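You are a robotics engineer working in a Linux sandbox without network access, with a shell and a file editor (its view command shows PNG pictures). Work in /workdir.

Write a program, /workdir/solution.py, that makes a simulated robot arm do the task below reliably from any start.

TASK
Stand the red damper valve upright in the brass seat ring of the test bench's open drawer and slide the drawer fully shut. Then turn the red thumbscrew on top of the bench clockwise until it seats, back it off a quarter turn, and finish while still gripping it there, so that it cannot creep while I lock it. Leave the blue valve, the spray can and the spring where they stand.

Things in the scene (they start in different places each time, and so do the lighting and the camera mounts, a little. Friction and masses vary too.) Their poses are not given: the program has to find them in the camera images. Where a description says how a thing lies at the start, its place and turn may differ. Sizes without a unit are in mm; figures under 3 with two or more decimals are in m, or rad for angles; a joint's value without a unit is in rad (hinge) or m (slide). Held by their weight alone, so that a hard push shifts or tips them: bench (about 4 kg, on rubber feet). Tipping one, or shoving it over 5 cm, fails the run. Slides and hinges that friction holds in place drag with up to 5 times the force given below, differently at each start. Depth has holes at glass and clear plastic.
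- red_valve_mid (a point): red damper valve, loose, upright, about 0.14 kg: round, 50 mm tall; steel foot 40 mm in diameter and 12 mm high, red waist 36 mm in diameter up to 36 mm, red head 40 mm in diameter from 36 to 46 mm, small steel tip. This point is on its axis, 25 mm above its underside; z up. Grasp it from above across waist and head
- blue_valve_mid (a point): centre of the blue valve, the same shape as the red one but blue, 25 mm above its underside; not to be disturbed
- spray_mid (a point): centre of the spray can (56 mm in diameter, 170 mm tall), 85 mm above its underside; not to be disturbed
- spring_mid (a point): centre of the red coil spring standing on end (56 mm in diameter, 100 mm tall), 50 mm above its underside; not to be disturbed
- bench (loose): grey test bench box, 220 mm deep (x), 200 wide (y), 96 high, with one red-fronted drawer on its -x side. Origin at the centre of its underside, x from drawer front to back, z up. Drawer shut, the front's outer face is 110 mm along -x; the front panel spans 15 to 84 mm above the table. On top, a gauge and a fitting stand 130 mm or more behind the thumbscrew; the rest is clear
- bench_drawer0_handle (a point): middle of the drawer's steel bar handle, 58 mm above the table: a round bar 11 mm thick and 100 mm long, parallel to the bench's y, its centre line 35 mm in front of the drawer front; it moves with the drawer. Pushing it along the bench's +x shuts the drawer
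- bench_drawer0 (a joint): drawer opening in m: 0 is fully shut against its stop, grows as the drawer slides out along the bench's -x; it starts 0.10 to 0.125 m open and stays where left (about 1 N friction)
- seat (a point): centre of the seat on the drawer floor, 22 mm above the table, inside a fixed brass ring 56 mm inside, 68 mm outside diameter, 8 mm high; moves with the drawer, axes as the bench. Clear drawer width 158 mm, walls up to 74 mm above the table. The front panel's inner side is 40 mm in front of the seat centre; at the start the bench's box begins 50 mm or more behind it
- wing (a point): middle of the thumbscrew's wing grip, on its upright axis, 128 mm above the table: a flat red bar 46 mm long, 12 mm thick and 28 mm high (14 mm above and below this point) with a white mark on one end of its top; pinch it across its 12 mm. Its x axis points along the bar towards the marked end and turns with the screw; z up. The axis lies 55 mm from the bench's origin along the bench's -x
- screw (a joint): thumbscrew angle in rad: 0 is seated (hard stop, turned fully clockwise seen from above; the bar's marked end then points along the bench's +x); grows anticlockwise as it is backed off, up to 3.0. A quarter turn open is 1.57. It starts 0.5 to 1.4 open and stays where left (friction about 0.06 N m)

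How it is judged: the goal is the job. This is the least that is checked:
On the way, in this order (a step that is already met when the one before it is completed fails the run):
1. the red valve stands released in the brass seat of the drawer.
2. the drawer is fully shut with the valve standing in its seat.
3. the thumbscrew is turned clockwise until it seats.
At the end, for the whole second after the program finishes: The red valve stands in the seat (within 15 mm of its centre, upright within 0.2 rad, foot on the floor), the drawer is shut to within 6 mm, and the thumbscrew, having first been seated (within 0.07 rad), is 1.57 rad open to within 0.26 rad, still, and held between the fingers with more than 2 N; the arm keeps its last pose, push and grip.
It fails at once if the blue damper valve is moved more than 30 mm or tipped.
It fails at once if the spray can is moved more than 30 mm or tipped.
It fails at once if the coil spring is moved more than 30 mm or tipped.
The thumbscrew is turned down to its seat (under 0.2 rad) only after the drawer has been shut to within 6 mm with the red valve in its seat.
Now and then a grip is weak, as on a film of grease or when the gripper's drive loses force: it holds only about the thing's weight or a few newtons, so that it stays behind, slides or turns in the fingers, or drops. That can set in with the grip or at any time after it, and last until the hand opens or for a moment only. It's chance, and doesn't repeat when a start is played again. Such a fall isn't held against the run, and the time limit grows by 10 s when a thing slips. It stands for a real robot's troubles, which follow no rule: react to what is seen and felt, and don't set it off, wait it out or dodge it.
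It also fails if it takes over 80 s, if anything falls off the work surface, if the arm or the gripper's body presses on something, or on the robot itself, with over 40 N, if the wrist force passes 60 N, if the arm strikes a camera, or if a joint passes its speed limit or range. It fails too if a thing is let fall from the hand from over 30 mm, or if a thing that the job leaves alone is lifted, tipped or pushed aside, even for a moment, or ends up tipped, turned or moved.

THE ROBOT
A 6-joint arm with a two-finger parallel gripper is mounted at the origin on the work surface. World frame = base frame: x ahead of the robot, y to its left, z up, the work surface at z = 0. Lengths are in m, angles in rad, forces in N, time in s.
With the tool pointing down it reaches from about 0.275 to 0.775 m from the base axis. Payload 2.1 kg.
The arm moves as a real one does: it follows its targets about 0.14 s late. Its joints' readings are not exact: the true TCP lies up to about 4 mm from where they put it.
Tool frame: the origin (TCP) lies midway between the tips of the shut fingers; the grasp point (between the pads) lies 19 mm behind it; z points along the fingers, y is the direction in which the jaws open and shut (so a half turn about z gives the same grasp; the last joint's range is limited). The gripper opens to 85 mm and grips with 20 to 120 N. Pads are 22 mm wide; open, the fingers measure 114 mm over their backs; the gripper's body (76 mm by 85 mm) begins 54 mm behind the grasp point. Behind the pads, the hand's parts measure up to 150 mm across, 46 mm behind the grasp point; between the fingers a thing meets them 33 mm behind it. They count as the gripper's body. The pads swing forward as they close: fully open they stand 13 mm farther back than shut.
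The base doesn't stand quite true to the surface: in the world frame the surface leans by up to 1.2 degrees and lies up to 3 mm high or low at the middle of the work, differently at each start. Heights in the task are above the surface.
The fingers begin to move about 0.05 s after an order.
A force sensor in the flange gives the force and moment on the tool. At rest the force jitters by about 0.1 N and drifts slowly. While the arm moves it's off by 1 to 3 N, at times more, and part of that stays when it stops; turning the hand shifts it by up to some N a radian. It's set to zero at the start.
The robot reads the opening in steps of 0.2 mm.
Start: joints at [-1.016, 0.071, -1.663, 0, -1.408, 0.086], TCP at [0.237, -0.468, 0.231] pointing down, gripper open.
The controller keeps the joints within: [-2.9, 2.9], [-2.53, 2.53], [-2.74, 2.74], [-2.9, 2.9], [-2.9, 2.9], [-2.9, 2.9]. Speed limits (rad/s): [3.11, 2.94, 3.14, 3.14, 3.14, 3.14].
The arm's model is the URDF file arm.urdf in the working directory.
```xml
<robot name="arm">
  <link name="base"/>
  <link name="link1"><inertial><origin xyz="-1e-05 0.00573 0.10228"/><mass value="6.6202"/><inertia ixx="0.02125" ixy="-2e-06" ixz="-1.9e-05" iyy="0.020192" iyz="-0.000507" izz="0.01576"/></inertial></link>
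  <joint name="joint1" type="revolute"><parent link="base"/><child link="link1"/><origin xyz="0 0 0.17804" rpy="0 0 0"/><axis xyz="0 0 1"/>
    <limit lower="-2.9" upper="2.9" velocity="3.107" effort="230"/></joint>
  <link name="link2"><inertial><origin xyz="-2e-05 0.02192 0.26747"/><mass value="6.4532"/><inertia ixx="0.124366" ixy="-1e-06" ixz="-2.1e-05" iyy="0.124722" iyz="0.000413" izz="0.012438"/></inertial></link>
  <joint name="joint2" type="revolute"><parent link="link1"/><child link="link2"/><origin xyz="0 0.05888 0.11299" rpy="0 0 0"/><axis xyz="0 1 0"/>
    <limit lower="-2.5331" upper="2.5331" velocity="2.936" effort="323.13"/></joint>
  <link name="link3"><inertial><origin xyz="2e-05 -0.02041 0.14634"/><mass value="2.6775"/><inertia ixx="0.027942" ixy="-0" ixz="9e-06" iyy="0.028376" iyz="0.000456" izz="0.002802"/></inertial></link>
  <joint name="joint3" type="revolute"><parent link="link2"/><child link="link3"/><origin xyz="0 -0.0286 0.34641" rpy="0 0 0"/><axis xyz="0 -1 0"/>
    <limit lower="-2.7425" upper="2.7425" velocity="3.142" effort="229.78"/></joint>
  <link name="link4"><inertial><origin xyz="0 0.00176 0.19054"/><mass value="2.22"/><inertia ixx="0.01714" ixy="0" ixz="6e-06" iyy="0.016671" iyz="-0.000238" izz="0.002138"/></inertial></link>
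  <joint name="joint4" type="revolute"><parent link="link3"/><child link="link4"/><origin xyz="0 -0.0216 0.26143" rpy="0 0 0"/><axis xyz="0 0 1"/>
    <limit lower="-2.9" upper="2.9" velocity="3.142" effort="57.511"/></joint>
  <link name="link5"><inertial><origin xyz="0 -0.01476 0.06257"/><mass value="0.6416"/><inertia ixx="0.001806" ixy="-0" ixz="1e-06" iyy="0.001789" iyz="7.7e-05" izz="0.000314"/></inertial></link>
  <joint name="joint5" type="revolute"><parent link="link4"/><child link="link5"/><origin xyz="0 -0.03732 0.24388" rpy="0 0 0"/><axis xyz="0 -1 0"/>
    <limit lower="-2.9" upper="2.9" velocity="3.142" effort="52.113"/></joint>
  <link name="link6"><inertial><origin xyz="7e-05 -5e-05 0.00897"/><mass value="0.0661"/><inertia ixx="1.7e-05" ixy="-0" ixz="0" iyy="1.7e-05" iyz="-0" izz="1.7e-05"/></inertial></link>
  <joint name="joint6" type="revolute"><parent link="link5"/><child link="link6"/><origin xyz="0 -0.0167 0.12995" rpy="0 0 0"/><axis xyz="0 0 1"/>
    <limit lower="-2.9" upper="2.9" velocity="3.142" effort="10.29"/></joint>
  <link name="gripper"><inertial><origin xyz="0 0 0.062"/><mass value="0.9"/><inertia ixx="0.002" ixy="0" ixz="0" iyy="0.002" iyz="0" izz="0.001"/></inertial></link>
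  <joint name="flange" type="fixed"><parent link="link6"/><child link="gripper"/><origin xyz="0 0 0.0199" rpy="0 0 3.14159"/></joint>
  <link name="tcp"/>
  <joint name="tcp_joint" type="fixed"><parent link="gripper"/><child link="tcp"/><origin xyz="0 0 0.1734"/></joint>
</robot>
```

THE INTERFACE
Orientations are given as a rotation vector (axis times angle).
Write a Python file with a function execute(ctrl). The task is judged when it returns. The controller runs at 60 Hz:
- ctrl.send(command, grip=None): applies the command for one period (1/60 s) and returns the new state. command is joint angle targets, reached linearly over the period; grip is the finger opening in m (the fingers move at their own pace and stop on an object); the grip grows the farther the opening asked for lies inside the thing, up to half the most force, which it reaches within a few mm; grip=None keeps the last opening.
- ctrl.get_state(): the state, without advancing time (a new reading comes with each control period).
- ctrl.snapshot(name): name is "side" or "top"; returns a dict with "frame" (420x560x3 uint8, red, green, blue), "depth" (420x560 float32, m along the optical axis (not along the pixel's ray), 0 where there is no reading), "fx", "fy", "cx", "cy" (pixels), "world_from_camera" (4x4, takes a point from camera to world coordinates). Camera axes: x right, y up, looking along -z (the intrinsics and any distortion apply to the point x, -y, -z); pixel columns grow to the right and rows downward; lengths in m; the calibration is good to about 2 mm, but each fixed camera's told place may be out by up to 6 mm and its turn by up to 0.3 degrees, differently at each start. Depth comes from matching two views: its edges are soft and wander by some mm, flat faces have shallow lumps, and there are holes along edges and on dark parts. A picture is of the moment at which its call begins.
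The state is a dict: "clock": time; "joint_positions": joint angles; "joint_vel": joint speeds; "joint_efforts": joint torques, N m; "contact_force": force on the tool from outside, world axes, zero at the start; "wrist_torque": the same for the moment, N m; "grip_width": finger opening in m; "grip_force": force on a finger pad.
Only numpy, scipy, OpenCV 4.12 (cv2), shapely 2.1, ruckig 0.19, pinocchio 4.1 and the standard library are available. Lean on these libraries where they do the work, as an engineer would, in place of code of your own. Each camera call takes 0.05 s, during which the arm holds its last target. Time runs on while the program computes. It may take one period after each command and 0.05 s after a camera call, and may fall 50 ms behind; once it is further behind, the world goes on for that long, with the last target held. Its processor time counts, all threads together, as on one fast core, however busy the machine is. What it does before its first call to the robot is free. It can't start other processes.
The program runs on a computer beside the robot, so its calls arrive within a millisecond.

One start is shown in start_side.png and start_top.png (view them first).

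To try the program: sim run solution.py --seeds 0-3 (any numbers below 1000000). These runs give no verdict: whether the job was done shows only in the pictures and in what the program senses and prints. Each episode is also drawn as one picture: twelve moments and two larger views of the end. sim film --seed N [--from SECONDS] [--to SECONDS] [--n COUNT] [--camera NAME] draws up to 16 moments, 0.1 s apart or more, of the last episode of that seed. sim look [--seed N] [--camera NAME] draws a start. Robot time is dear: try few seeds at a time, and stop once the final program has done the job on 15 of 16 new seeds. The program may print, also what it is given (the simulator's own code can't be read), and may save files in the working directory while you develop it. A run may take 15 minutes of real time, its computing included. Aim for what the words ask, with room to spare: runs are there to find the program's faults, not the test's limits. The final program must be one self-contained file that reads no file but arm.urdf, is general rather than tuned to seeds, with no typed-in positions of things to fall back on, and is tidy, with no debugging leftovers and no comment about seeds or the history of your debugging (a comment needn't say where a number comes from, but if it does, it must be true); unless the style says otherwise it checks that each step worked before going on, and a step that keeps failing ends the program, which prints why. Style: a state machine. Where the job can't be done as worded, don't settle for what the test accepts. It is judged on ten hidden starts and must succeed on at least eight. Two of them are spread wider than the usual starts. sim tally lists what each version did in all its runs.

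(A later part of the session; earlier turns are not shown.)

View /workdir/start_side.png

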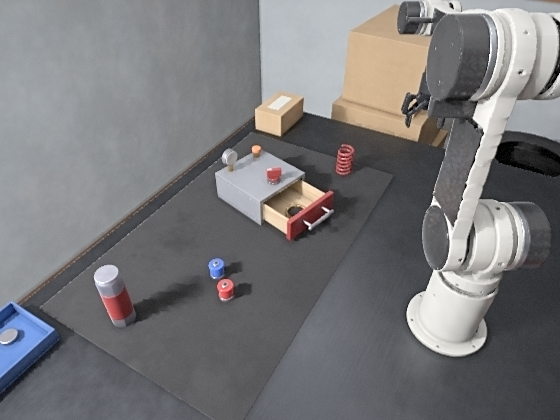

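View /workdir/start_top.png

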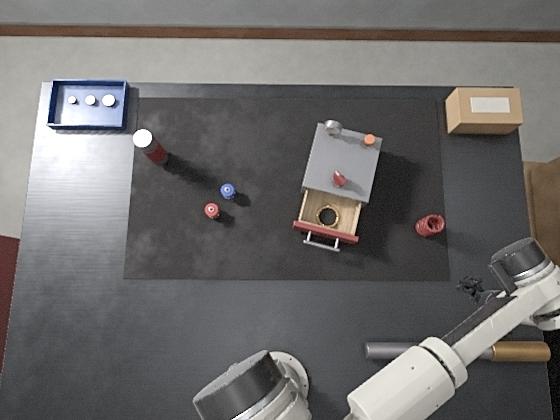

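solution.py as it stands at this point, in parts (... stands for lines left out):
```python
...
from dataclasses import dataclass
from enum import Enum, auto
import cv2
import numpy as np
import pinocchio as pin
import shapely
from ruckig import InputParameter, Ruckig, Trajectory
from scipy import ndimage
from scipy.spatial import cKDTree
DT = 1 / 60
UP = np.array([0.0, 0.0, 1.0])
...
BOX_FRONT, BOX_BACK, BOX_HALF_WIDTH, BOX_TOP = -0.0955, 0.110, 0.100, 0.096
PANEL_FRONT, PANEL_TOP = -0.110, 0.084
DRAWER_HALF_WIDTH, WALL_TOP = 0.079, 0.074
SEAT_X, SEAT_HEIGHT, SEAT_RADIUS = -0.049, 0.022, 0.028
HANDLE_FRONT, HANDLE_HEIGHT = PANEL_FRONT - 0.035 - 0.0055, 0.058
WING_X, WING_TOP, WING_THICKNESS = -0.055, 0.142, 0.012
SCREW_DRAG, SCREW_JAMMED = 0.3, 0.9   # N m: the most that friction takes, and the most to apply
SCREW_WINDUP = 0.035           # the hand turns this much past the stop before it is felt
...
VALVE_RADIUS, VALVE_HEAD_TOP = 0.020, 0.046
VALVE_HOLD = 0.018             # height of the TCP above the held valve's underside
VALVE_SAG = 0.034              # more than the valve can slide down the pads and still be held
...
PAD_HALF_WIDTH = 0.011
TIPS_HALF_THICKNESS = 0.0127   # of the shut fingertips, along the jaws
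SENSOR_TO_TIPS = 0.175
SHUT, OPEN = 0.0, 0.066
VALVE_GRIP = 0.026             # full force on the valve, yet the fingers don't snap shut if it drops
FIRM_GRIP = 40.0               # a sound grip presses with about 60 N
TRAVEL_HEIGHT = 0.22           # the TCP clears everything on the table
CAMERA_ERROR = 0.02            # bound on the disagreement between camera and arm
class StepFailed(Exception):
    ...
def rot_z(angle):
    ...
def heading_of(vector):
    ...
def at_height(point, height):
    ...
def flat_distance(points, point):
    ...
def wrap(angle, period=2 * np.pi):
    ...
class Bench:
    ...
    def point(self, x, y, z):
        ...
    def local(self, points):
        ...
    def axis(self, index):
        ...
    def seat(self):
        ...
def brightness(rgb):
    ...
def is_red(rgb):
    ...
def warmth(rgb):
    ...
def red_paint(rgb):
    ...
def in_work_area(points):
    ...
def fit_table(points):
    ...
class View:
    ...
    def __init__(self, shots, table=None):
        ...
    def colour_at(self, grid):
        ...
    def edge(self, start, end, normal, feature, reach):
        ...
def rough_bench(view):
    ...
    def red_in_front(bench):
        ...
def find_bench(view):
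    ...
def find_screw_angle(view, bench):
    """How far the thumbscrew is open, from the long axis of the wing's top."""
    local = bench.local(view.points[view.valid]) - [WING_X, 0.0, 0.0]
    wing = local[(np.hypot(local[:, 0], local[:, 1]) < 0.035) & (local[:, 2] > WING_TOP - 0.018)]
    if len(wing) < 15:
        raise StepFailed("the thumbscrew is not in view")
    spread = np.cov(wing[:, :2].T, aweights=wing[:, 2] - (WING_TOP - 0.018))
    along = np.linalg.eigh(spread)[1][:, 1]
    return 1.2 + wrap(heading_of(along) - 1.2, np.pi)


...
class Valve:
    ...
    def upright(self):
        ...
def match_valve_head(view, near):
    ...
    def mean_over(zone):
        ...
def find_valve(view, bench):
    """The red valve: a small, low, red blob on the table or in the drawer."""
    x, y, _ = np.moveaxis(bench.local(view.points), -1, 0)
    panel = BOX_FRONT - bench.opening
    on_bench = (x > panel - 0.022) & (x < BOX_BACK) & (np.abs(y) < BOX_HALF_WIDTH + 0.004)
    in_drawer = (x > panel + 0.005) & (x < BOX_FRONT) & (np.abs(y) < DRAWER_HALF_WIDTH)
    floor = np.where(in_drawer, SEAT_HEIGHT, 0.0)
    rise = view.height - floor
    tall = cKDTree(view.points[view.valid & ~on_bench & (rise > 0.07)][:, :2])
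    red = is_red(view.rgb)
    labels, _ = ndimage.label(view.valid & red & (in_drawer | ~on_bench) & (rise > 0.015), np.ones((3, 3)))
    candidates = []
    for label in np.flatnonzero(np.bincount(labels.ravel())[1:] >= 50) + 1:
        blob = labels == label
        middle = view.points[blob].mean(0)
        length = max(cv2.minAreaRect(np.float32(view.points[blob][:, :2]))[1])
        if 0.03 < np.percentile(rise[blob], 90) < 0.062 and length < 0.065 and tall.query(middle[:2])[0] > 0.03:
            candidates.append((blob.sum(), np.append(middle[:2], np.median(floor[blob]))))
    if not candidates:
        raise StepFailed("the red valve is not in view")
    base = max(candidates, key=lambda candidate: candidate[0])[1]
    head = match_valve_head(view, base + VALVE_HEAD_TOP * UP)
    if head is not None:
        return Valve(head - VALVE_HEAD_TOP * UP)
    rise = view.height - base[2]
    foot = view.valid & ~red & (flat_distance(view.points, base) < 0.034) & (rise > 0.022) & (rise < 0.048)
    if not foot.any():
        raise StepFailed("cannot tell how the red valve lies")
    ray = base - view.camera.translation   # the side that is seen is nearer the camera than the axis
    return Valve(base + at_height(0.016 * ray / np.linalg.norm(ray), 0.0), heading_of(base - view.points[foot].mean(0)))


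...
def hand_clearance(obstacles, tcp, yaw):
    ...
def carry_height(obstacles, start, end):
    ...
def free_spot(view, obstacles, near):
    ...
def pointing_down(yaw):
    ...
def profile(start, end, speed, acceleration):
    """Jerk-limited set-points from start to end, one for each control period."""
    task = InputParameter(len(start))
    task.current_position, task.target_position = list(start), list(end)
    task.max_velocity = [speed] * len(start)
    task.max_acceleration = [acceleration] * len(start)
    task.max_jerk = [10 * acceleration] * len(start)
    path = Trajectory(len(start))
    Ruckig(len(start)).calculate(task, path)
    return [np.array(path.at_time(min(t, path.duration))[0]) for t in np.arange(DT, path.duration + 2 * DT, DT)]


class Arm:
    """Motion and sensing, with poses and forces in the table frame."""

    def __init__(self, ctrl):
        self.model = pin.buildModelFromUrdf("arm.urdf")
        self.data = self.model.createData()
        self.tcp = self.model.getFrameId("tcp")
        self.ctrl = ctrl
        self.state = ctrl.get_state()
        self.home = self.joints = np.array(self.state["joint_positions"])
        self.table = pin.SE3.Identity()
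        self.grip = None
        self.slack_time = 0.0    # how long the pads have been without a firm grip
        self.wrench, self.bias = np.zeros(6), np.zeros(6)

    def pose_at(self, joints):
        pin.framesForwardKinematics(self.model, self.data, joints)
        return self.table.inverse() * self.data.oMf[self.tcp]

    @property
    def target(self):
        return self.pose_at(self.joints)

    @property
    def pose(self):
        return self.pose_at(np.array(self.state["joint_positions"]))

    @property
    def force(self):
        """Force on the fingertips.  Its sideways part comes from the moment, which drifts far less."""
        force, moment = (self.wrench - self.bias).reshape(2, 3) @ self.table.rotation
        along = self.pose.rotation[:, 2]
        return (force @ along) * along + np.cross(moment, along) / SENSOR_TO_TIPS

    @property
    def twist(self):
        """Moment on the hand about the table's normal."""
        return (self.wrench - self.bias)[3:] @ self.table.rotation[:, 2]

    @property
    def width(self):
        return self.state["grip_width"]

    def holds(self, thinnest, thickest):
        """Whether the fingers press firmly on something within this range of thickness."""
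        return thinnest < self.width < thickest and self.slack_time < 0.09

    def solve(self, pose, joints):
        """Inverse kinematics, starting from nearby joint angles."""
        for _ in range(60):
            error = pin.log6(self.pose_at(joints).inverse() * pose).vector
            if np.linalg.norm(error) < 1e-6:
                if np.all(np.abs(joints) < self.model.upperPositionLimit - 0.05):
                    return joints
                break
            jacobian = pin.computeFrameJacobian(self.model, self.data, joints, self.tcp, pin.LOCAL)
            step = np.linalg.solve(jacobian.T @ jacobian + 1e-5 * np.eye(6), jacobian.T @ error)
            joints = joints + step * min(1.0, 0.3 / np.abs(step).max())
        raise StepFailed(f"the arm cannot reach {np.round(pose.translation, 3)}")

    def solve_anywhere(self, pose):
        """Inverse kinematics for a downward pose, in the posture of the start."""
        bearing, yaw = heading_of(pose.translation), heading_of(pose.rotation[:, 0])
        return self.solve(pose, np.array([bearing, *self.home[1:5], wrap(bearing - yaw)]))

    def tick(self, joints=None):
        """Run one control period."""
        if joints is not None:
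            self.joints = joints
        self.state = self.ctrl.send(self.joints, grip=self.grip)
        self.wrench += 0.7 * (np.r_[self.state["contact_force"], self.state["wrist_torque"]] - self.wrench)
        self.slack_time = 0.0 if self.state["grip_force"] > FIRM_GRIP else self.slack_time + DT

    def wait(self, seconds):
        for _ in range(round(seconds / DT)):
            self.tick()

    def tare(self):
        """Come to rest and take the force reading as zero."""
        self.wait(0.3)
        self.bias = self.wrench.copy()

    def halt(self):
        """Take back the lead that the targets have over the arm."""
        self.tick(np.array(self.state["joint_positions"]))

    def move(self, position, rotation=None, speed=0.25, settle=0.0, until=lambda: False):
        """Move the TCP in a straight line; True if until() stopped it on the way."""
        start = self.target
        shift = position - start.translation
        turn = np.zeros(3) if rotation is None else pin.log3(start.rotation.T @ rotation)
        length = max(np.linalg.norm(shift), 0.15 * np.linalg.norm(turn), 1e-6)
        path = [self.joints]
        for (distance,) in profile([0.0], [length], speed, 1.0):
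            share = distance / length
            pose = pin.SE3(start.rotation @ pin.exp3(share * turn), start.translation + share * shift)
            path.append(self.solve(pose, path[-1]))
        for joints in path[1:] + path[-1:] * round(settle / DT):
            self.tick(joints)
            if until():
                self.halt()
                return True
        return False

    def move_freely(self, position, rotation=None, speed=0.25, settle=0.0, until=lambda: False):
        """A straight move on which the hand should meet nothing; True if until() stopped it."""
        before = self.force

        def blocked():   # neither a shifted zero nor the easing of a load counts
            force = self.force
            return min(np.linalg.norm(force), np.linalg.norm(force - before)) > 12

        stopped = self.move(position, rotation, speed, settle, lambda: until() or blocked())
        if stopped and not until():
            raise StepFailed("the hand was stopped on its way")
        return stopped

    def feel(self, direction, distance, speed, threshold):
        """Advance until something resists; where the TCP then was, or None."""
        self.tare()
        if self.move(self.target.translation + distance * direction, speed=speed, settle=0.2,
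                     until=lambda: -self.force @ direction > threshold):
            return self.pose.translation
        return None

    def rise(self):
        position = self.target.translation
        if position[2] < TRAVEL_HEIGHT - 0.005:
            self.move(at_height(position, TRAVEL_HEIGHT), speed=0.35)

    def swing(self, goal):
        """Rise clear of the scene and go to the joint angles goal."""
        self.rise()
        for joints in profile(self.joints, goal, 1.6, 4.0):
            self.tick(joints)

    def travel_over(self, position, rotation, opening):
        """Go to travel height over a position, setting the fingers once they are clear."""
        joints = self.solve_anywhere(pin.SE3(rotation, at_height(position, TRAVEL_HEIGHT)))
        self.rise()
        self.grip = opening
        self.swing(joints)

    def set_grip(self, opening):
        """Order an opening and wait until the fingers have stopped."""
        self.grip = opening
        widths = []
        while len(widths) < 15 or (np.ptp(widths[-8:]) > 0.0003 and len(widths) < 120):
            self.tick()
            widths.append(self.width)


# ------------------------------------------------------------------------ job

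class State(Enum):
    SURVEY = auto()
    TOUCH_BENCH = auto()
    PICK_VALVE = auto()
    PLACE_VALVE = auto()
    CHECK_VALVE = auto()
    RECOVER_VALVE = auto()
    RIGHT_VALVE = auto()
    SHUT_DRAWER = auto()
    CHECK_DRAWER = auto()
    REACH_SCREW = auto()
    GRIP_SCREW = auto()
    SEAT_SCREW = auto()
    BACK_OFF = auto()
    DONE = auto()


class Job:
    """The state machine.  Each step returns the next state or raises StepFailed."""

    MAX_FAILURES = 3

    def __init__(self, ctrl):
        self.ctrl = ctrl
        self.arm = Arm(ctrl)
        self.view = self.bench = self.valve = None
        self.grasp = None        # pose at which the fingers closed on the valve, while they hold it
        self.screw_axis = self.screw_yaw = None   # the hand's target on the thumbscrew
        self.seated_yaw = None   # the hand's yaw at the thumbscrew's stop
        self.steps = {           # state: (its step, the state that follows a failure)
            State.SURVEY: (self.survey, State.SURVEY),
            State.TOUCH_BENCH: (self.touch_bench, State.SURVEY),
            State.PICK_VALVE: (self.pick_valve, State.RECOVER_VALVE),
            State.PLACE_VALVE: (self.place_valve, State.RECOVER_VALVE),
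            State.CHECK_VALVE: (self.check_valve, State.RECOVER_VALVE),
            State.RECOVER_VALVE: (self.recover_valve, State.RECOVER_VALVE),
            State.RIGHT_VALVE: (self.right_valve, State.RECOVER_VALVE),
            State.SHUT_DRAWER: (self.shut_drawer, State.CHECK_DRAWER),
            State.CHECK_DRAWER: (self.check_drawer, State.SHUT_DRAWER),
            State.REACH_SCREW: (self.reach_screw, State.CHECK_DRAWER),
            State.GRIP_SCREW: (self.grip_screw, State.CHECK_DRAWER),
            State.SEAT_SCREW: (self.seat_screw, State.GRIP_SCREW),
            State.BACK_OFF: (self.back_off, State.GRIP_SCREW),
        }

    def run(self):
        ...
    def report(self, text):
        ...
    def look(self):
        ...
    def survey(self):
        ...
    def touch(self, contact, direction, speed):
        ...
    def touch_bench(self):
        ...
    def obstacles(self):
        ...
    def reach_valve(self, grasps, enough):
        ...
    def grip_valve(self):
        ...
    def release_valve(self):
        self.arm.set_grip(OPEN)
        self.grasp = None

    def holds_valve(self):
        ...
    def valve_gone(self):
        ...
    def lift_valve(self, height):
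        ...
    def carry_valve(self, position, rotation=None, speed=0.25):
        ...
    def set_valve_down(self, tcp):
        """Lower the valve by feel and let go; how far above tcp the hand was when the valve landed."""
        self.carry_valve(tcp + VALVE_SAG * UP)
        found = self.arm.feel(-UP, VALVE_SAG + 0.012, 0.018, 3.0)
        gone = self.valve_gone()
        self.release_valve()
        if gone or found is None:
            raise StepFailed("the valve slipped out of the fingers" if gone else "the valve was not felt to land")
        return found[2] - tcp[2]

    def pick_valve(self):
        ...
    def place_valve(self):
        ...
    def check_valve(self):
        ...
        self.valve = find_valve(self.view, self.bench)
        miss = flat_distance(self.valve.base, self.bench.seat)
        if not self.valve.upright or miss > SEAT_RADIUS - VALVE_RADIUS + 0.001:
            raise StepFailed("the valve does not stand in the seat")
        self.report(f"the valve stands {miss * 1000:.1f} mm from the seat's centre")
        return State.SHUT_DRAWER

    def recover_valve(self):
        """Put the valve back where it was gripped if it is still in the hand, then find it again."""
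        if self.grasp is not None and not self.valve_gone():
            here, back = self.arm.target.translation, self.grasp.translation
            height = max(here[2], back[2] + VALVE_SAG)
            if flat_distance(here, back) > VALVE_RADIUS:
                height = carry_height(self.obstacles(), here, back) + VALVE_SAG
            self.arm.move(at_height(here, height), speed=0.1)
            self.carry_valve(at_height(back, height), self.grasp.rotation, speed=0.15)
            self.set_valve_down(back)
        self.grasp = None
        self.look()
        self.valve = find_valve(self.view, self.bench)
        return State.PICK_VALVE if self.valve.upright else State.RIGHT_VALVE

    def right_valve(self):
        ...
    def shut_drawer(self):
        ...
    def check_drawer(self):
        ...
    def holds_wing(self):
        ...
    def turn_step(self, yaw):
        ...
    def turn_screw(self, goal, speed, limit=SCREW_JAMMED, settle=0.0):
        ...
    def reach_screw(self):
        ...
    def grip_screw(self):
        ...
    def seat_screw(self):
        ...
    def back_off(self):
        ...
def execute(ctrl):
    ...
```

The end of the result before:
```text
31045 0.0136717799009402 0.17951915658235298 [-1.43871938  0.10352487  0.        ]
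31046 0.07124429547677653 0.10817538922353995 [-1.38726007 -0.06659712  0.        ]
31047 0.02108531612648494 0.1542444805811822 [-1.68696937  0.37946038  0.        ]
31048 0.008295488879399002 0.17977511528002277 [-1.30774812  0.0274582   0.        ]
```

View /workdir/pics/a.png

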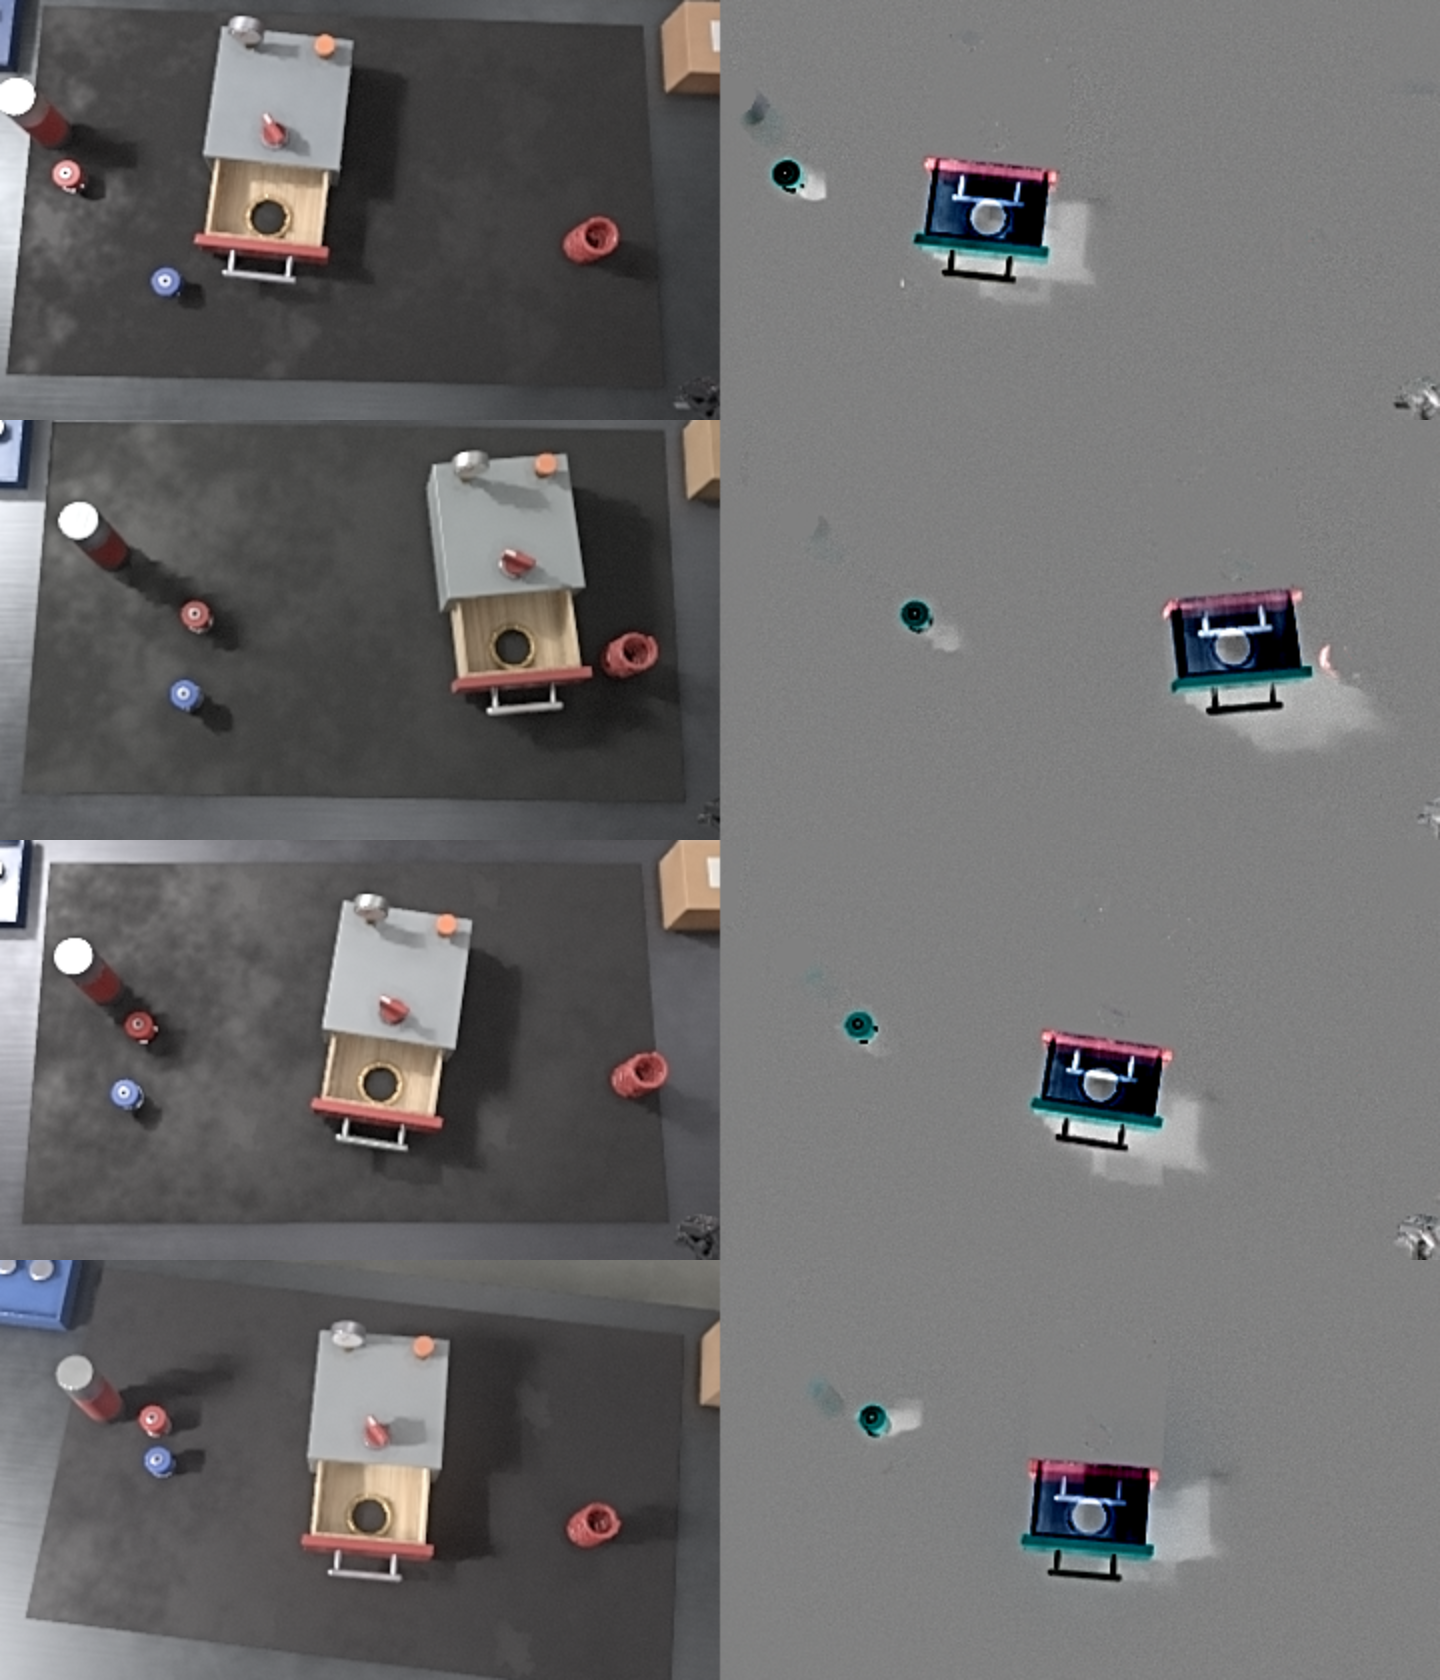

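```bash
cd /workdir; python3 - <<'E'
s=open('solution.py').read()
def R(a,b):
    global s
    assert s.count(a)==1,a
    s=s.replace(a,b)
R("""    tall = cKDTree(view.points[view.valid & ~on_bench & (rise > 0.07)][:, :2])
    red = is_red(view.rgb)
    labels, _ = ndimage.label(view.valid & red & (in_drawer | ~on_bench) & (rise > 0.015), np.ones((3, 3)))
""","""    tall, can = (cKDTree(view.points[view.valid & ~on_bench & (rise > level)][:, :2]) for level in (0.07, 0.12))
    red = is_red(view.rgb)
    mask = view.valid & red & (in_drawer | ~on_bench) & (rise > 0.015)
    mask[mask] = can.query(view.points[mask][:, :2])[0] > 0.01   # the can's label is red too
    labels, _ = ndimage.label(mask, np.ones((3, 3)))
""")
R("    return 1.2 + wrap(heading_of(along) - 1.2, np.pi)","    return 1.2 + wrap(heading_of(along) - 1.2, np.pi)   # of the bar's two ends, the one in the screw's range")
open('solution.py','w').write(s)
E
python3 - <<'E'
import glob,pickle,numpy as np,solution as S
n=0
for f in sorted(glob.glob('data/log*')):
    log,sh=pickle.load(open(f,'rb'));V0=S.View(sh[:4]);o=[]
    for k in range(0,len(sh),4):
        V=S.View(sh[k:k+4],V0.table);b=S.find_bench(V)
        if b.opening>.01:v=S.find_valve(V,b);o.append((v.base.round(3).tolist(),v.upright))
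    print(f[8:-4],o[:2])
E
sim run solution.py --seeds 2000-2007 | grep -v -E " s  [A-Z_]+$|printed"
```

```text
14966 [([0.564, 0.275, 0.0], True), ([0.488, -0.058, 0.0], False)]
14967 [([0.523, 0.303, 0.0], True), ([0.564, 0.01, 0.022], True)]
14969 [([0.506, 0.28, 0.0], True), ([0.462, 0.209, 0.0], False)]
14971 [([0.539, 0.301, 0.0], True), ([0.524, -0.008, 0.022], True)]
21778 [([0.433, 0.364, 0.0], True), ([0.341, 0.072, 0.0], False)]
21780 [([0.412, 0.415, 0.0], True), ([0.41, 0.255, 0.0], False)]
21781 [([0.551, 0.272, 0.0], True), ([0.599, 0.19, 0.0], False)]
27610 [([0.385, 0.296, 0.0], True), ([0.536, -0.019, 0.022], True)]
31045 [([0.602, 0.385, 0.0], True), ([0.543, 0.075, 0.022], True)]
31046 [([0.566, 0.206, 0.0], True), ([0.526, -0.277, 0.022], True)]
31047 [([0.608, 0.3, 0.0], True), ([0.515, -0.076, 0.022], True)]
31048 [([0.637, 0.319, 0.0], True), ([0.523, -0.039, 0.022], True)]
4586 [([0.481, 0.125, 0.0], True), ([0.486, -0.158, 0.022], True)]
5722 [([0.506, 0.094, 0.0], True), ([0.516, -0.09, 0.022], True)]
5724 [([0.37, 0.369, 0.0], True), ([0.526, -0.156, 0.022], True)]
5726 [([0.642, 0.155, 0.0], True), ([0.571, -0.021, 0.022], True)]
5731 [([0.581, 0.278, 0.0], True), ([0.564, -0.105, 0.022], True)]
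7996 [([0.418, 0.352, 0.0], True), ([0.529, -0.022, 0.022], True)]
8126 [([0.497, 0.315, 0.0], True), ([0.508, -0.132, 0.022], True)]
8171 [([0.437, 0.34, 0.0], True), ([0.502, -0.145, 0.022], True)]
8184 [([0.516, 0.411, 0.0], True), ([0.541, -0.129, 0.022], True)]
seed 2000: ran (57.78 s, 0.05 s of it while the program computed)
  peaks (forces smoothed over 0.04 s; joint_speed as a share of its limit): {'wrist_N': 17.21, 'joint_speed': 0.52}
     19.6 s  PLACE_VALVE failed: the valve landed 7 mm early: on the ring, or it slid in the fingers
     25.6 s  PLACE_VALVE failed: the grip on the valve gave way
     26.2 s  RECOVER_VALVE failed: the valve slipped out of the fingers
     37.7 s  the valve stands 0.6 mm from the seat's centre
     53.1 s  the thumbscrew seats with the hand at -0.049 rad to the bench
     56.5 s  Done: valve seated, drawer shut, thumbscrew held a quarter turn open
seed 2001: ran (49.6 s)
  peaks (forces smoothed over 0.04 s; joint_speed as a share of its limit): {'wrist_N': 15.36, 'joint_speed': 0.52}
     14.5 s  PLACE_VALVE failed: the grip on the valve gave way
     15.1 s  RECOVER_VALVE failed: the valve slipped out of the fingers
     29.6 s  the valve stands 2.7 mm from the seat's centre
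     45.0 s  the thumbscrew seats with the hand at -0.047 rad to the bench
     48.3 s  Done: valve seated, drawer shut, thumbscrew held a quarter turn open
seed 2002: ran (41.88 s, 0.07 s of it while the program computed)
  peaks (forces smoothed over 0.04 s; joint_speed as a share of its limit): {'wrist_N': 14.08, 'joint_speed': 0.51}
     22.2 s  the valve stands 1.6 mm from the seat's centre
     37.2 s  the thumbscrew seats with the hand at -0.016 rad to the bench
     40.6 s  Done: valve seated, drawer shut, thumbscrew held a quarter turn open
seed 2003: ran (42.58 s, 0.06 s of it while the program computed)
  peaks (forces smoothed over 0.04 s; joint_speed as a share of its limit): {'wrist_N': 14.68, 'joint_speed': 0.51}
     22.8 s  the valve stands 1.7 mm from the seat's centre
     37.9 s  the thumbscrew seats with the hand at -0.050 rad to the bench
     41.3 s  Done: valve seated, drawer shut, thumbscrew held a quarter turn open
seed 2004: ran (42.13 s)
  peaks (forces smoothed over 0.04 s; joint_speed as a share of its limit): {'wrist_N': 16.89, 'joint_speed': 0.5}
     23.0 s  the valve stands 1.9 mm from the seat's centre
     37.5 s  the thumbscrew seats with the hand at -0.017 rad to the bench
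     40.8 s  Done: valve seated, drawer shut, thumbscrew held a quarter turn open
seed 2005: ran (43.75 s)
  peaks (forces smoothed over 0.04 s; joint_speed as a share of its limit): {'wrist_N': 15.63, 'joint_speed': 0.51}
     23.7 s  the valve stands 2.0 mm from the seat's centre
     39.1 s  the thumbscrew seats with the hand at -0.023 rad to the bench
     42.5 s  Done: valve seated, drawer shut, thumbscrew held a quarter turn open
seed 2006: ran (43.05 s)
  peaks (forces smoothed over 0.04 s; joint_speed as a share of its limit): {'wrist_N': 15.02, 'joint_speed': 0.52}
     22.2 s  the valve stands 1.1 mm from the seat's centre
     38.4 s  the thumbscrew seats with the hand at -0.008 rad to the bench
     41.8 s  Done: valve seated, drawer shut, thumbscrew held a quarter turn open
seed 2007: ran (42.58 s, 0.05 s of it while the program computed)
  peaks (forces smoothed over 0.04 s; joint_speed as a share of its limit): {'wrist_N': 14.81, 'joint_speed': 0.5}
     22.6 s  the valve stands 2.0 mm from the seat's centre
     37.9 s  the thumbscrew seats with the hand at -0.054 rad to the bench
     41.3 s  Done: valve seated, drawer shut, thumbscrew held a quarter turn open
seed 2000 drawn, picture: /workdir/pics/film_41_2000.png
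seed 2001 drawn, picture: /workdir/pics/film_41_2001.png
seed 2002 drawn, picture: /workdir/pics/film_41_2002.png
seed 2003 drawn, picture: /workdir/pics/film_41_2003.png
seed 2004 drawn, picture: /workdir/pics/film_41_2004.png
seed 2005 drawn, picture: /workdir/pics/film_41_2005.png
seed 2006 drawn, picture: /workdir/pics/film_41_2006.png
seed 2007 drawn, picture: /workdir/pics/film_41_2007.png
8 run
```

```bash
cd /workdir; sim film --seed 2001 --from 14.0 --to 15.6 --n 12; sim film --seed 2000 --from 18.5 --to 27.5 --n 12
```

View /workdir/pics/film_41_2000.png

```text
picture: /workdir/pics/part_1_2001.png
picture: /workdir/pics/part_2_2000.png
```

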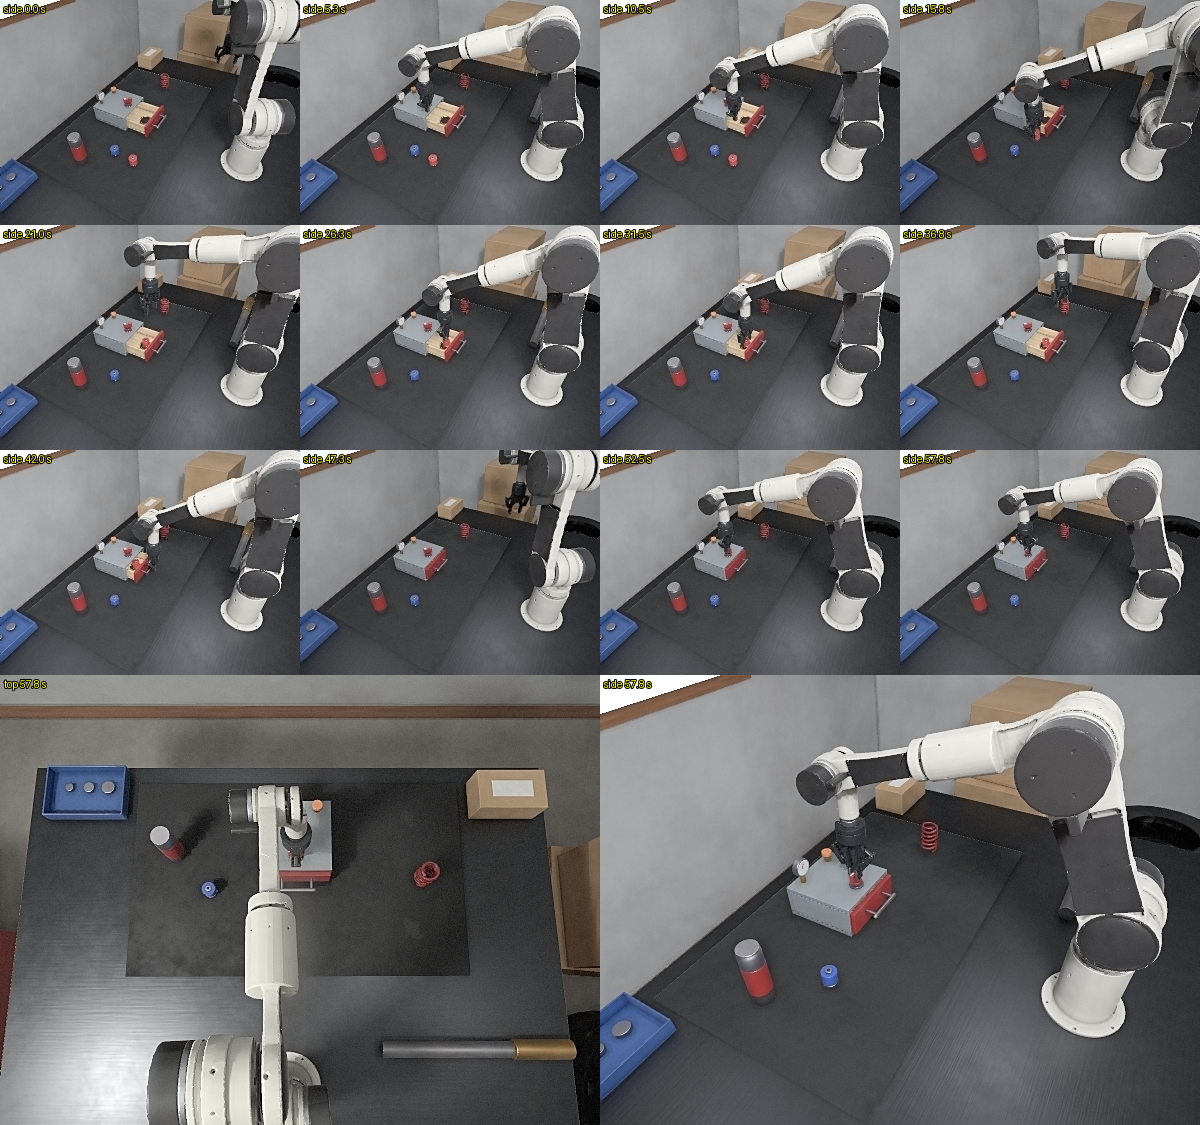

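View /workdir/pics/part_1_2001.png

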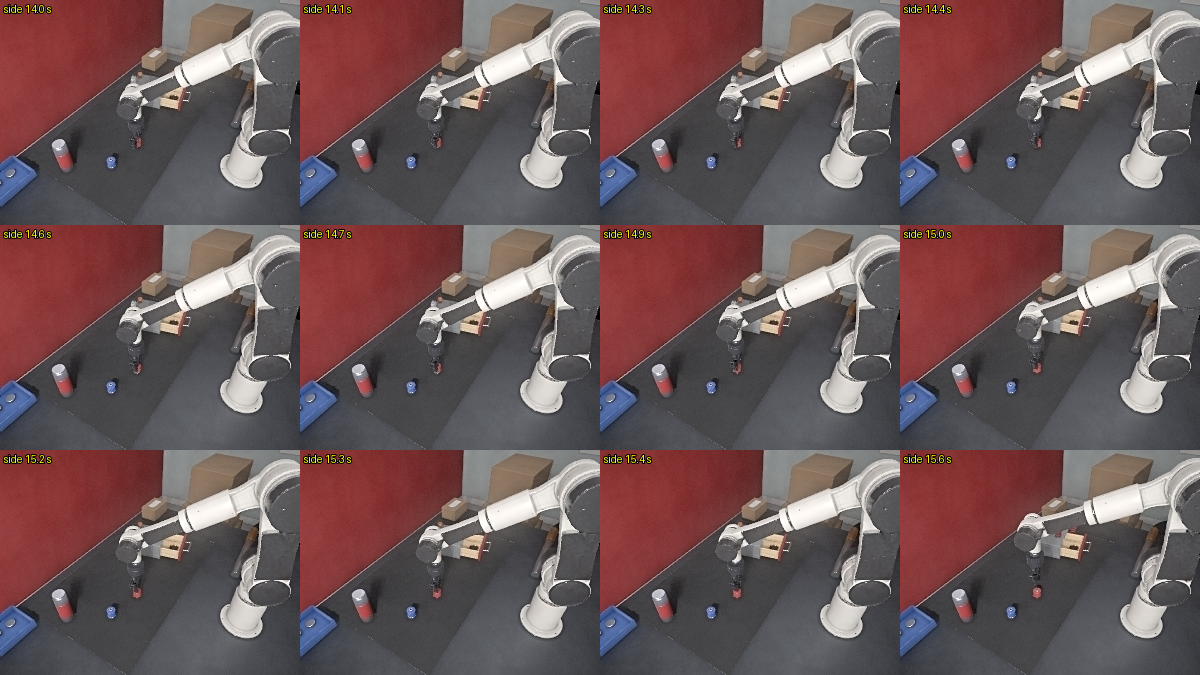

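```bash
cd /workdir; python3 - <<'E'
s=open('solution.py').read()
def R(a,b):
    global s
    assert s.count(a)==1,a
    s=s.replace(a,b)
R("""        self.carry_valve(tcp + VALVE_SAG * UP)
        found = self.arm.feel(-UP, VALVE_SAG + 0.012, 0.018, 3.0)
""","""        above = np.clip(self.arm.target.translation[2] - tcp[2], 0.0, VALVE_SAG)
        self.carry_valve(tcp + above * UP)
        found = self.arm.feel(-UP, above + 0.012, 0.018, 3.0)
""")
i=s.index("    def recover_valve");j=s.index("        self.grasp = None\n        self.look()")
s=s[:i]+'''    def valve_in_hand(self):
        return self.grasp is not None and not self.valve_gone()

    def put_valve_back(self):
        """Set the valve down where it was gripped."""
        here, back = self.arm.target.translation, self.grasp.translation
        height = here[2]
        if flat_distance(here, back) > VALVE_RADIUS:
            height = carry_height(self.obstacles(), here, back) + VALVE_SAG
            self.arm.move(at_height(here, height), speed=0.1)
        self.carry_valve(at_height(back, height), self.grasp.rotation, speed=0.15)
        self.set_valve_down(back)

    def recover_valve(self):
        """Get the valve out of the hand if it is still there, then find it again."""
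        if self.valve_in_hand():
            try:
                self.put_valve_back()
            except StepFailed:
                if self.valve_in_hand():
                    raise
'''+s[j:]
R("MAX_FAILURES = 3","MAX_FAILURES = 4")
open('solution.py','w').write(s)
E
sim run solution.py --seeds 3000-3007 | grep -v -E " s  [A-Z_]+$|printed"
```

```text
seed 3000: ran (42.68 s, 0.05 s of it while the program computed)
  peaks (forces smoothed over 0.04 s; joint_speed as a share of its limit): {'wrist_N': 15.93, 'joint_speed': 0.51}
     23.5 s  the valve stands 1.9 mm from the seat's centre
     38.0 s  the thumbscrew seats with the hand at -0.022 rad to the bench
     41.4 s  Done: valve seated, drawer shut, thumbscrew held a quarter turn open
seed 3001: ran (42.86 s, 0.06 s of it while the program computed)
  peaks (forces smoothed over 0.04 s; joint_speed as a share of its limit): {'wrist_N': 14.51, 'joint_speed': 0.57}
     22.5 s  the valve stands 2.5 mm from the seat's centre
     38.2 s  the thumbscrew seats with the hand at -0.065 rad to the bench
     41.6 s  Done: valve seated, drawer shut, thumbscrew held a quarter turn open
seed 3002: ran (43.52 s, 0.05 s of it while the program computed)
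  peaks (forces smoothed over 0.04 s; joint_speed as a share of its limit): {'wrist_N': 17.3, 'joint_speed': 0.5}
     23.2 s  the valve stands 1.6 mm from the seat's centre
     38.9 s  the thumbscrew seats with the hand at -0.037 rad to the bench
     42.2 s  Done: valve seated, drawer shut, thumbscrew held a quarter turn open
seed 3003: ran (54.45 s, 0.05 s of it while the program computed)
  peaks (forces smoothed over 0.04 s; joint_speed as a share of its limit): {'wrist_N': 16.4, 'joint_speed': 0.52}
     15.8 s  PLACE_VALVE failed: the grip on the valve gave way
     34.3 s  the valve stands 2.2 mm from the seat's centre
     49.8 s  the thumbscrew seats with the hand at -0.024 rad to the bench
     53.1 s  Done: valve seated, drawer shut, thumbscrew held a quarter turn open
seed 3004: ran (40.88 s, 0.05 s of it while the program computed)
  peaks (forces smoothed over 0.04 s; joint_speed as a share of its limit): {'wrist_N': 17.2, 'joint_speed': 0.52}
     21.1 s  the valve stands 1.1 mm from the seat's centre
     36.2 s  the thumbscrew seats with the hand at -0.017 rad to the bench
     39.6 s  Done: valve seated, drawer shut, thumbscrew held a quarter turn open
seed 3005: ran (43.67 s)
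  peaks (forces smoothed over 0.04 s; joint_speed as a share of its limit): {'wrist_N': 15.02, 'joint_speed': 0.63}
     22.9 s  the valve stands 1.9 mm from the seat's centre
     39.0 s  the thumbscrew seats with the hand at -0.050 rad to the bench
     42.4 s  Done: valve seated, drawer shut, thumbscrew held a quarter turn open
seed 3006: ran (42.25 s)
  peaks (forces smoothed over 0.04 s; joint_speed as a share of its limit): {'wrist_N': 15.79, 'joint_speed': 0.52}
     22.4 s  the valve stands 0.9 mm from the seat's centre
     37.6 s  the thumbscrew seats with the hand at -0.020 rad to the bench
     41.0 s  Done: valve seated, drawer shut, thumbscrew held a quarter turn open
seed 3007: ran (42.27 s)
  peaks (forces smoothed over 0.04 s; joint_speed as a share of its limit): {'wrist_N': 15.09, 'joint_speed': 0.52}
     21.8 s  the valve stands 1.8 mm from the seat's centre
     37.6 s  the thumbscrew seats with the hand at -0.034 rad to the bench
     41.0 s  Done: valve seated, drawer shut, thumbscrew held a quarter turn open
seed 3000 drawn, picture: /workdir/pics/film_49_3000.png
seed 3001 drawn, picture: /workdir/pics/film_49_3001.png
seed 3002 drawn, picture: /workdir/pics/film_49_3002.png
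seed 3003 drawn, picture: /workdir/pics/film_49_3003.png
seed 3004 drawn, picture: /workdir/pics/film_49_3004.png
seed 3005 drawn, picture: /workdir/pics/film_49_3005.png
seed 3006 drawn, picture: /workdir/pics/film_49_3006.png
seed 3007 drawn, picture: /workdir/pics/film_49_3007.png
8 run
```

```bash
cd /workdir; sim run solution.py --seeds 3008-3015 | grep -v -E " s  [A-Z_]+$|printed"; python3 -c "
import cv2,numpy as np,glob
fs=[glob.glob(f'pics/film_*_{s}.png')[0] for s in range(3000,3016)]
ims=[cv2.imread(f)[760:1060,620:1100] for f in fs]
cv2.imwrite('pics/all.png',np.vstack([np.hstack(ims[i:i+4]) for i in range(0,16,4)]))"; sim tally
```

View /workdir/pics/all.png

```text
seed 3008: ran (43.02 s, 0.05 s of it while the program computed)
  peaks (forces smoothed over 0.04 s; joint_speed as a share of its limit): {'wrist_N': 15.84, 'joint_speed': 0.51}
     22.7 s  the valve stands 1.6 mm from the seat's centre
     38.4 s  the thumbscrew seats with the hand at -0.011 rad to the bench
     41.7 s  Done: valve seated, drawer shut, thumbscrew held a quarter turn open
seed 3009: ran (53.04 s, 0.06 s of it while the program computed)
  peaks (forces smoothed over 0.04 s; joint_speed as a share of its limit): {'wrist_N': 15.08, 'joint_speed': 0.52}
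     15.5 s  PLACE_VALVE failed: the grip on the valve gave way
     32.4 s  the valve stands 0.2 mm from the seat's centre
     48.4 s  the thumbscrew seats with the hand at -0.009 rad to the bench
     51.7 s  Done: valve seated, drawer shut, thumbscrew held a quarter turn open
seed 3010: ran (42.58 s, 0.06 s of it while the program computed)
  peaks (forces smoothed over 0.04 s; joint_speed as a share of its limit): {'wrist_N': 14.64, 'joint_speed': 0.51}
     22.8 s  the valve stands 1.9 mm from the seat's centre
     37.9 s  the thumbscrew seats with the hand at -0.013 rad to the bench
     41.3 s  Done: valve seated, drawer shut, thumbscrew held a quarter turn open
seed 3011: ran (42.87 s, 0.05 s of it while the program computed)
  peaks (forces smoothed over 0.04 s; joint_speed as a share of its limit): {'wrist_N': 17.17, 'joint_speed': 0.52}
     23.1 s  the valve stands 1.7 mm from the seat's centre
     38.2 s  the thumbscrew seats with the hand at -0.050 rad to the bench
     41.6 s  Done: valve seated, drawer shut, thumbscrew held a quarter turn open
seed 3012: ran (43.67 s, 0.05 s of it while the program computed)
  peaks (forces smoothed over 0.04 s; joint_speed as a share of its limit): {'wrist_N': 15.43, 'joint_speed': 0.51}
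     23.3 s  the valve stands 2.7 mm from the seat's centre
     39.0 s  the thumbscrew seats with the hand at +0.001 rad to the bench
     42.4 s  Done: valve seated, drawer shut, thumbscrew held a quarter turn open
seed 3013: ran (41.67 s)
  peaks (forces smoothed over 0.04 s; joint_speed as a share of its limit): {'wrist_N': 17.03, 'joint_speed': 0.49}
     22.1 s  the valve stands 1.8 mm from the seat's centre
     37.0 s  the thumbscrew seats with the hand at -0.073 rad to the bench
     40.4 s  Done: valve seated, drawer shut, thumbscrew held a quarter turn open
seed 3014: ran (43.7 s)
  peaks (forces smoothed over 0.04 s; joint_speed as a share of its limit): {'wrist_N': 15.09, 'joint_speed': 0.5}
     22.9 s  the valve stands 2.5 mm from the seat's centre
     39.0 s  the thumbscrew seats with the hand at -0.004 rad to the bench
     42.4 s  Done: valve seated, drawer shut, thumbscrew held a quarter turn open
seed 3015: ran (44.52 s)
  peaks (forces smoothed over 0.04 s; joint_speed as a share of its limit): {'wrist_N': 13.76, 'joint_speed': 0.51}
     24.1 s  the valve stands 3.1 mm from the seat's centre
     39.9 s  the thumbscrew seats with the hand at -0.057 rad to the bench
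     43.2 s  Done: valve seated, drawer shut, thumbscrew held a quarter turn open
seed 3008 drawn, picture: /workdir/pics/film_57_3008.png
seed 3009 drawn, picture: /workdir/pics/film_57_3009.png
seed 3010 drawn, picture: /workdir/pics/film_57_3010.png
seed 3011 drawn, picture: /workdir/pics/film_57_3011.png
seed 3012 drawn, picture: /workdir/pics/film_57_3012.png
seed 3013 drawn, picture: /workdir/pics/film_57_3013.png
seed 3014 drawn, picture: /workdir/pics/film_57_3014.png
seed 3015 drawn, picture: /workdir/pics/film_57_3015.png
8 run
version 1, dev/grab.py: 2 runs, on seeds 1-2; peak wrist force 0 N, highest fall 0 mm, largest shift of a thing to be left alone 0 mm
version 2, dev/grab.py: 10 runs, on seeds 3-12; peak wrist force 0 N, highest fall 0 mm, largest shift of a thing to be left alone 0 mm
version 3, dev/logrun.py: 13 runs, on seeds 1-9,109,114,123,133; peak wrist force 22 N, highest fall 0 mm, largest shift of a thing to be left alone 0 mm
version 4, dev/fault.py: 4 runs, on seeds 10-13; peak wrist force 30 N, highest fall 88 mm, largest shift of a thing to be left alone 0 mm
version 5, dev/fault.py: 3 runs, on seeds 14-16; peak wrist force 22 N, highest fall 78 mm, largest shift of a thing to be left alone 1 mm
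version 6, dev/fault2.py: 1 runs, on seeds 17; peak wrist force 15 N, highest fall 0 mm, largest shift of a thing to be left alone 0 mm
version 7, solution.py: 8 runs, on seeds 2000-2007; peak wrist force 17 N, highest fall 0 mm, largest shift of a thing to be left alone 0 mm
version 8, solution.py as it stands: 16 runs, on seeds 3000-3015; peak wrist force 17 N, highest fall 0 mm, largest shift of a thing to be left alone 0 mm
```

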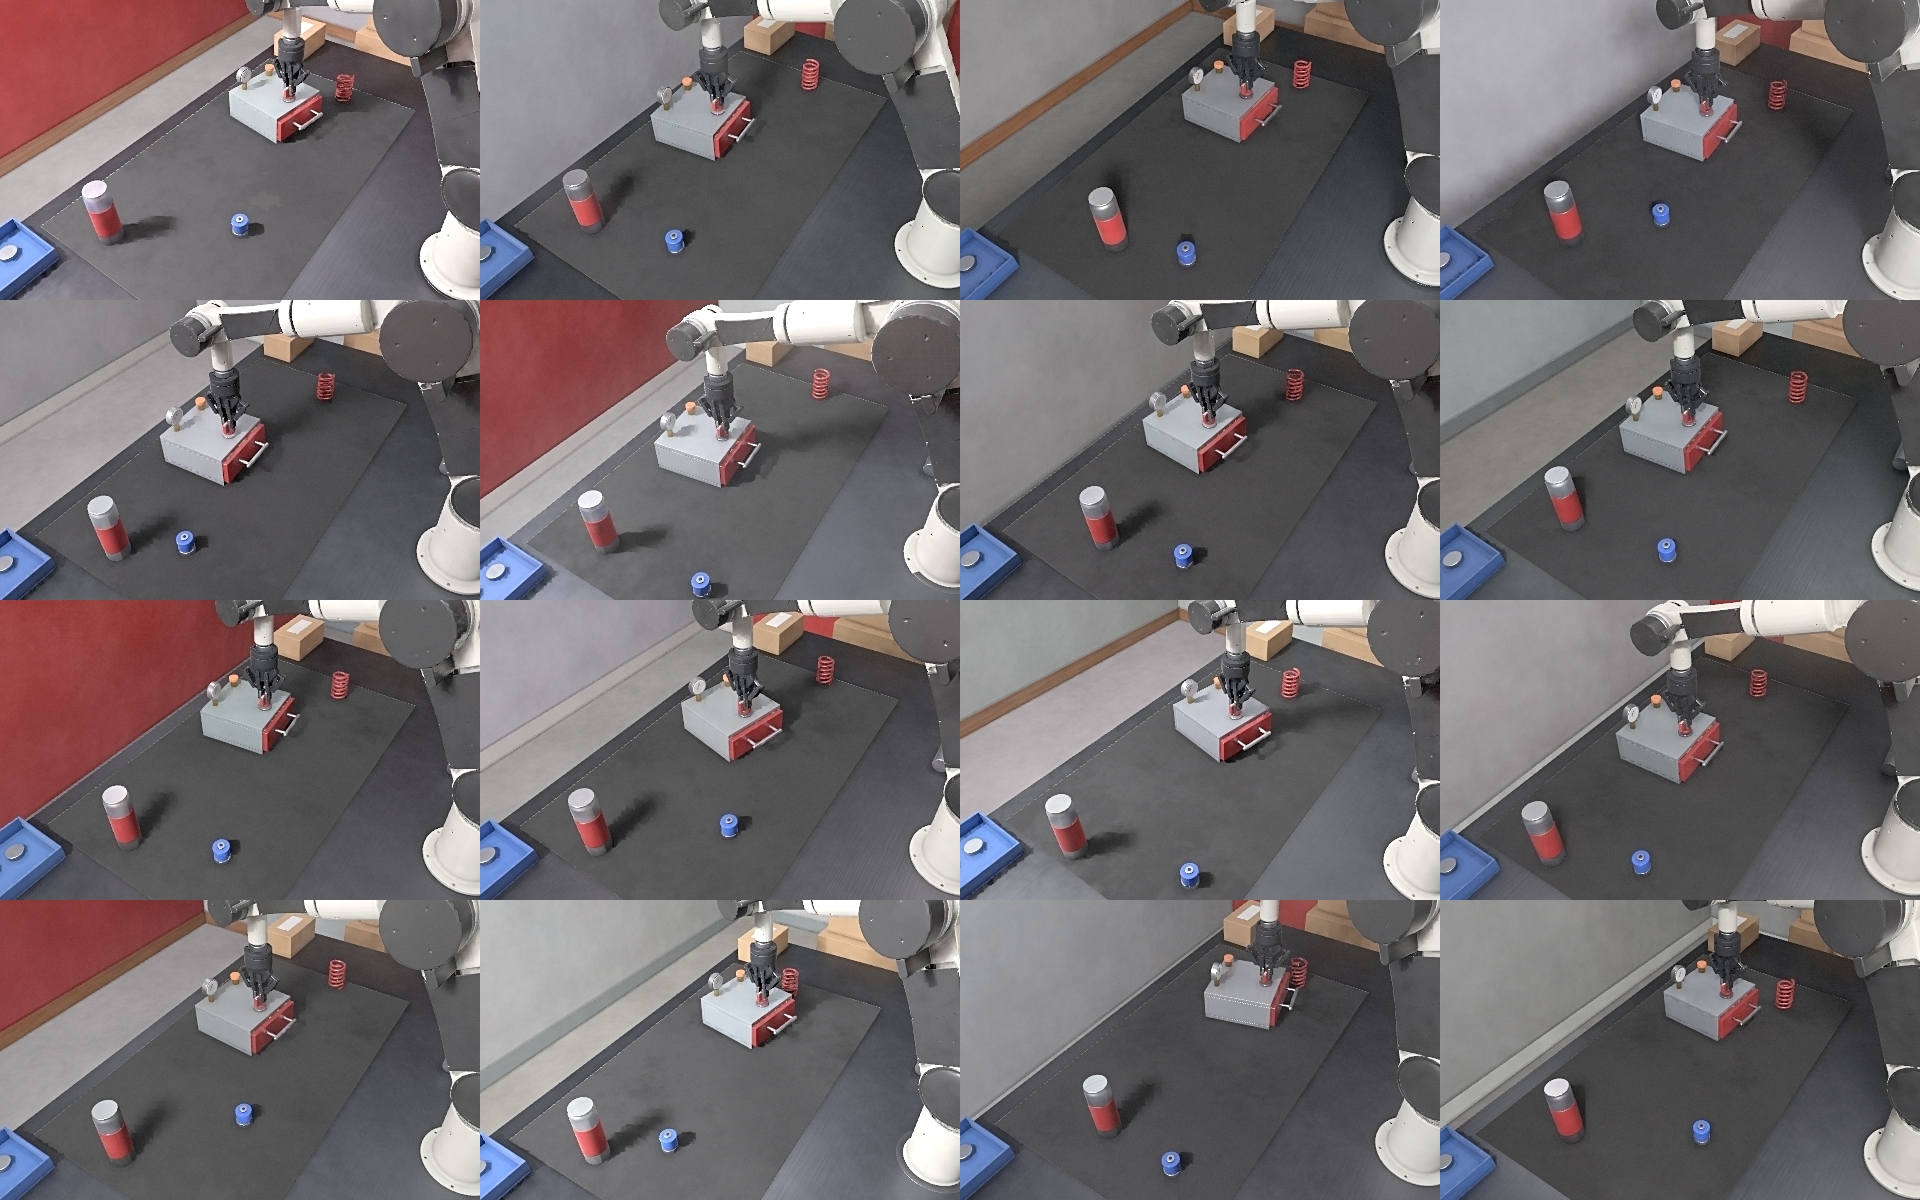

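```bash
cd /workdir; grep -n -i -E "print\(|seed|debug|open\(|pickle" solution.py; awk 'length>120' solution.py; wc -l solution.py; python3 -m pyflakes solution.py 2>&1 | head -3
```

```text
553:        print(f"{self.ctrl.get_state()['clock']:5.1f} s  {text}")
848 solution.py
```

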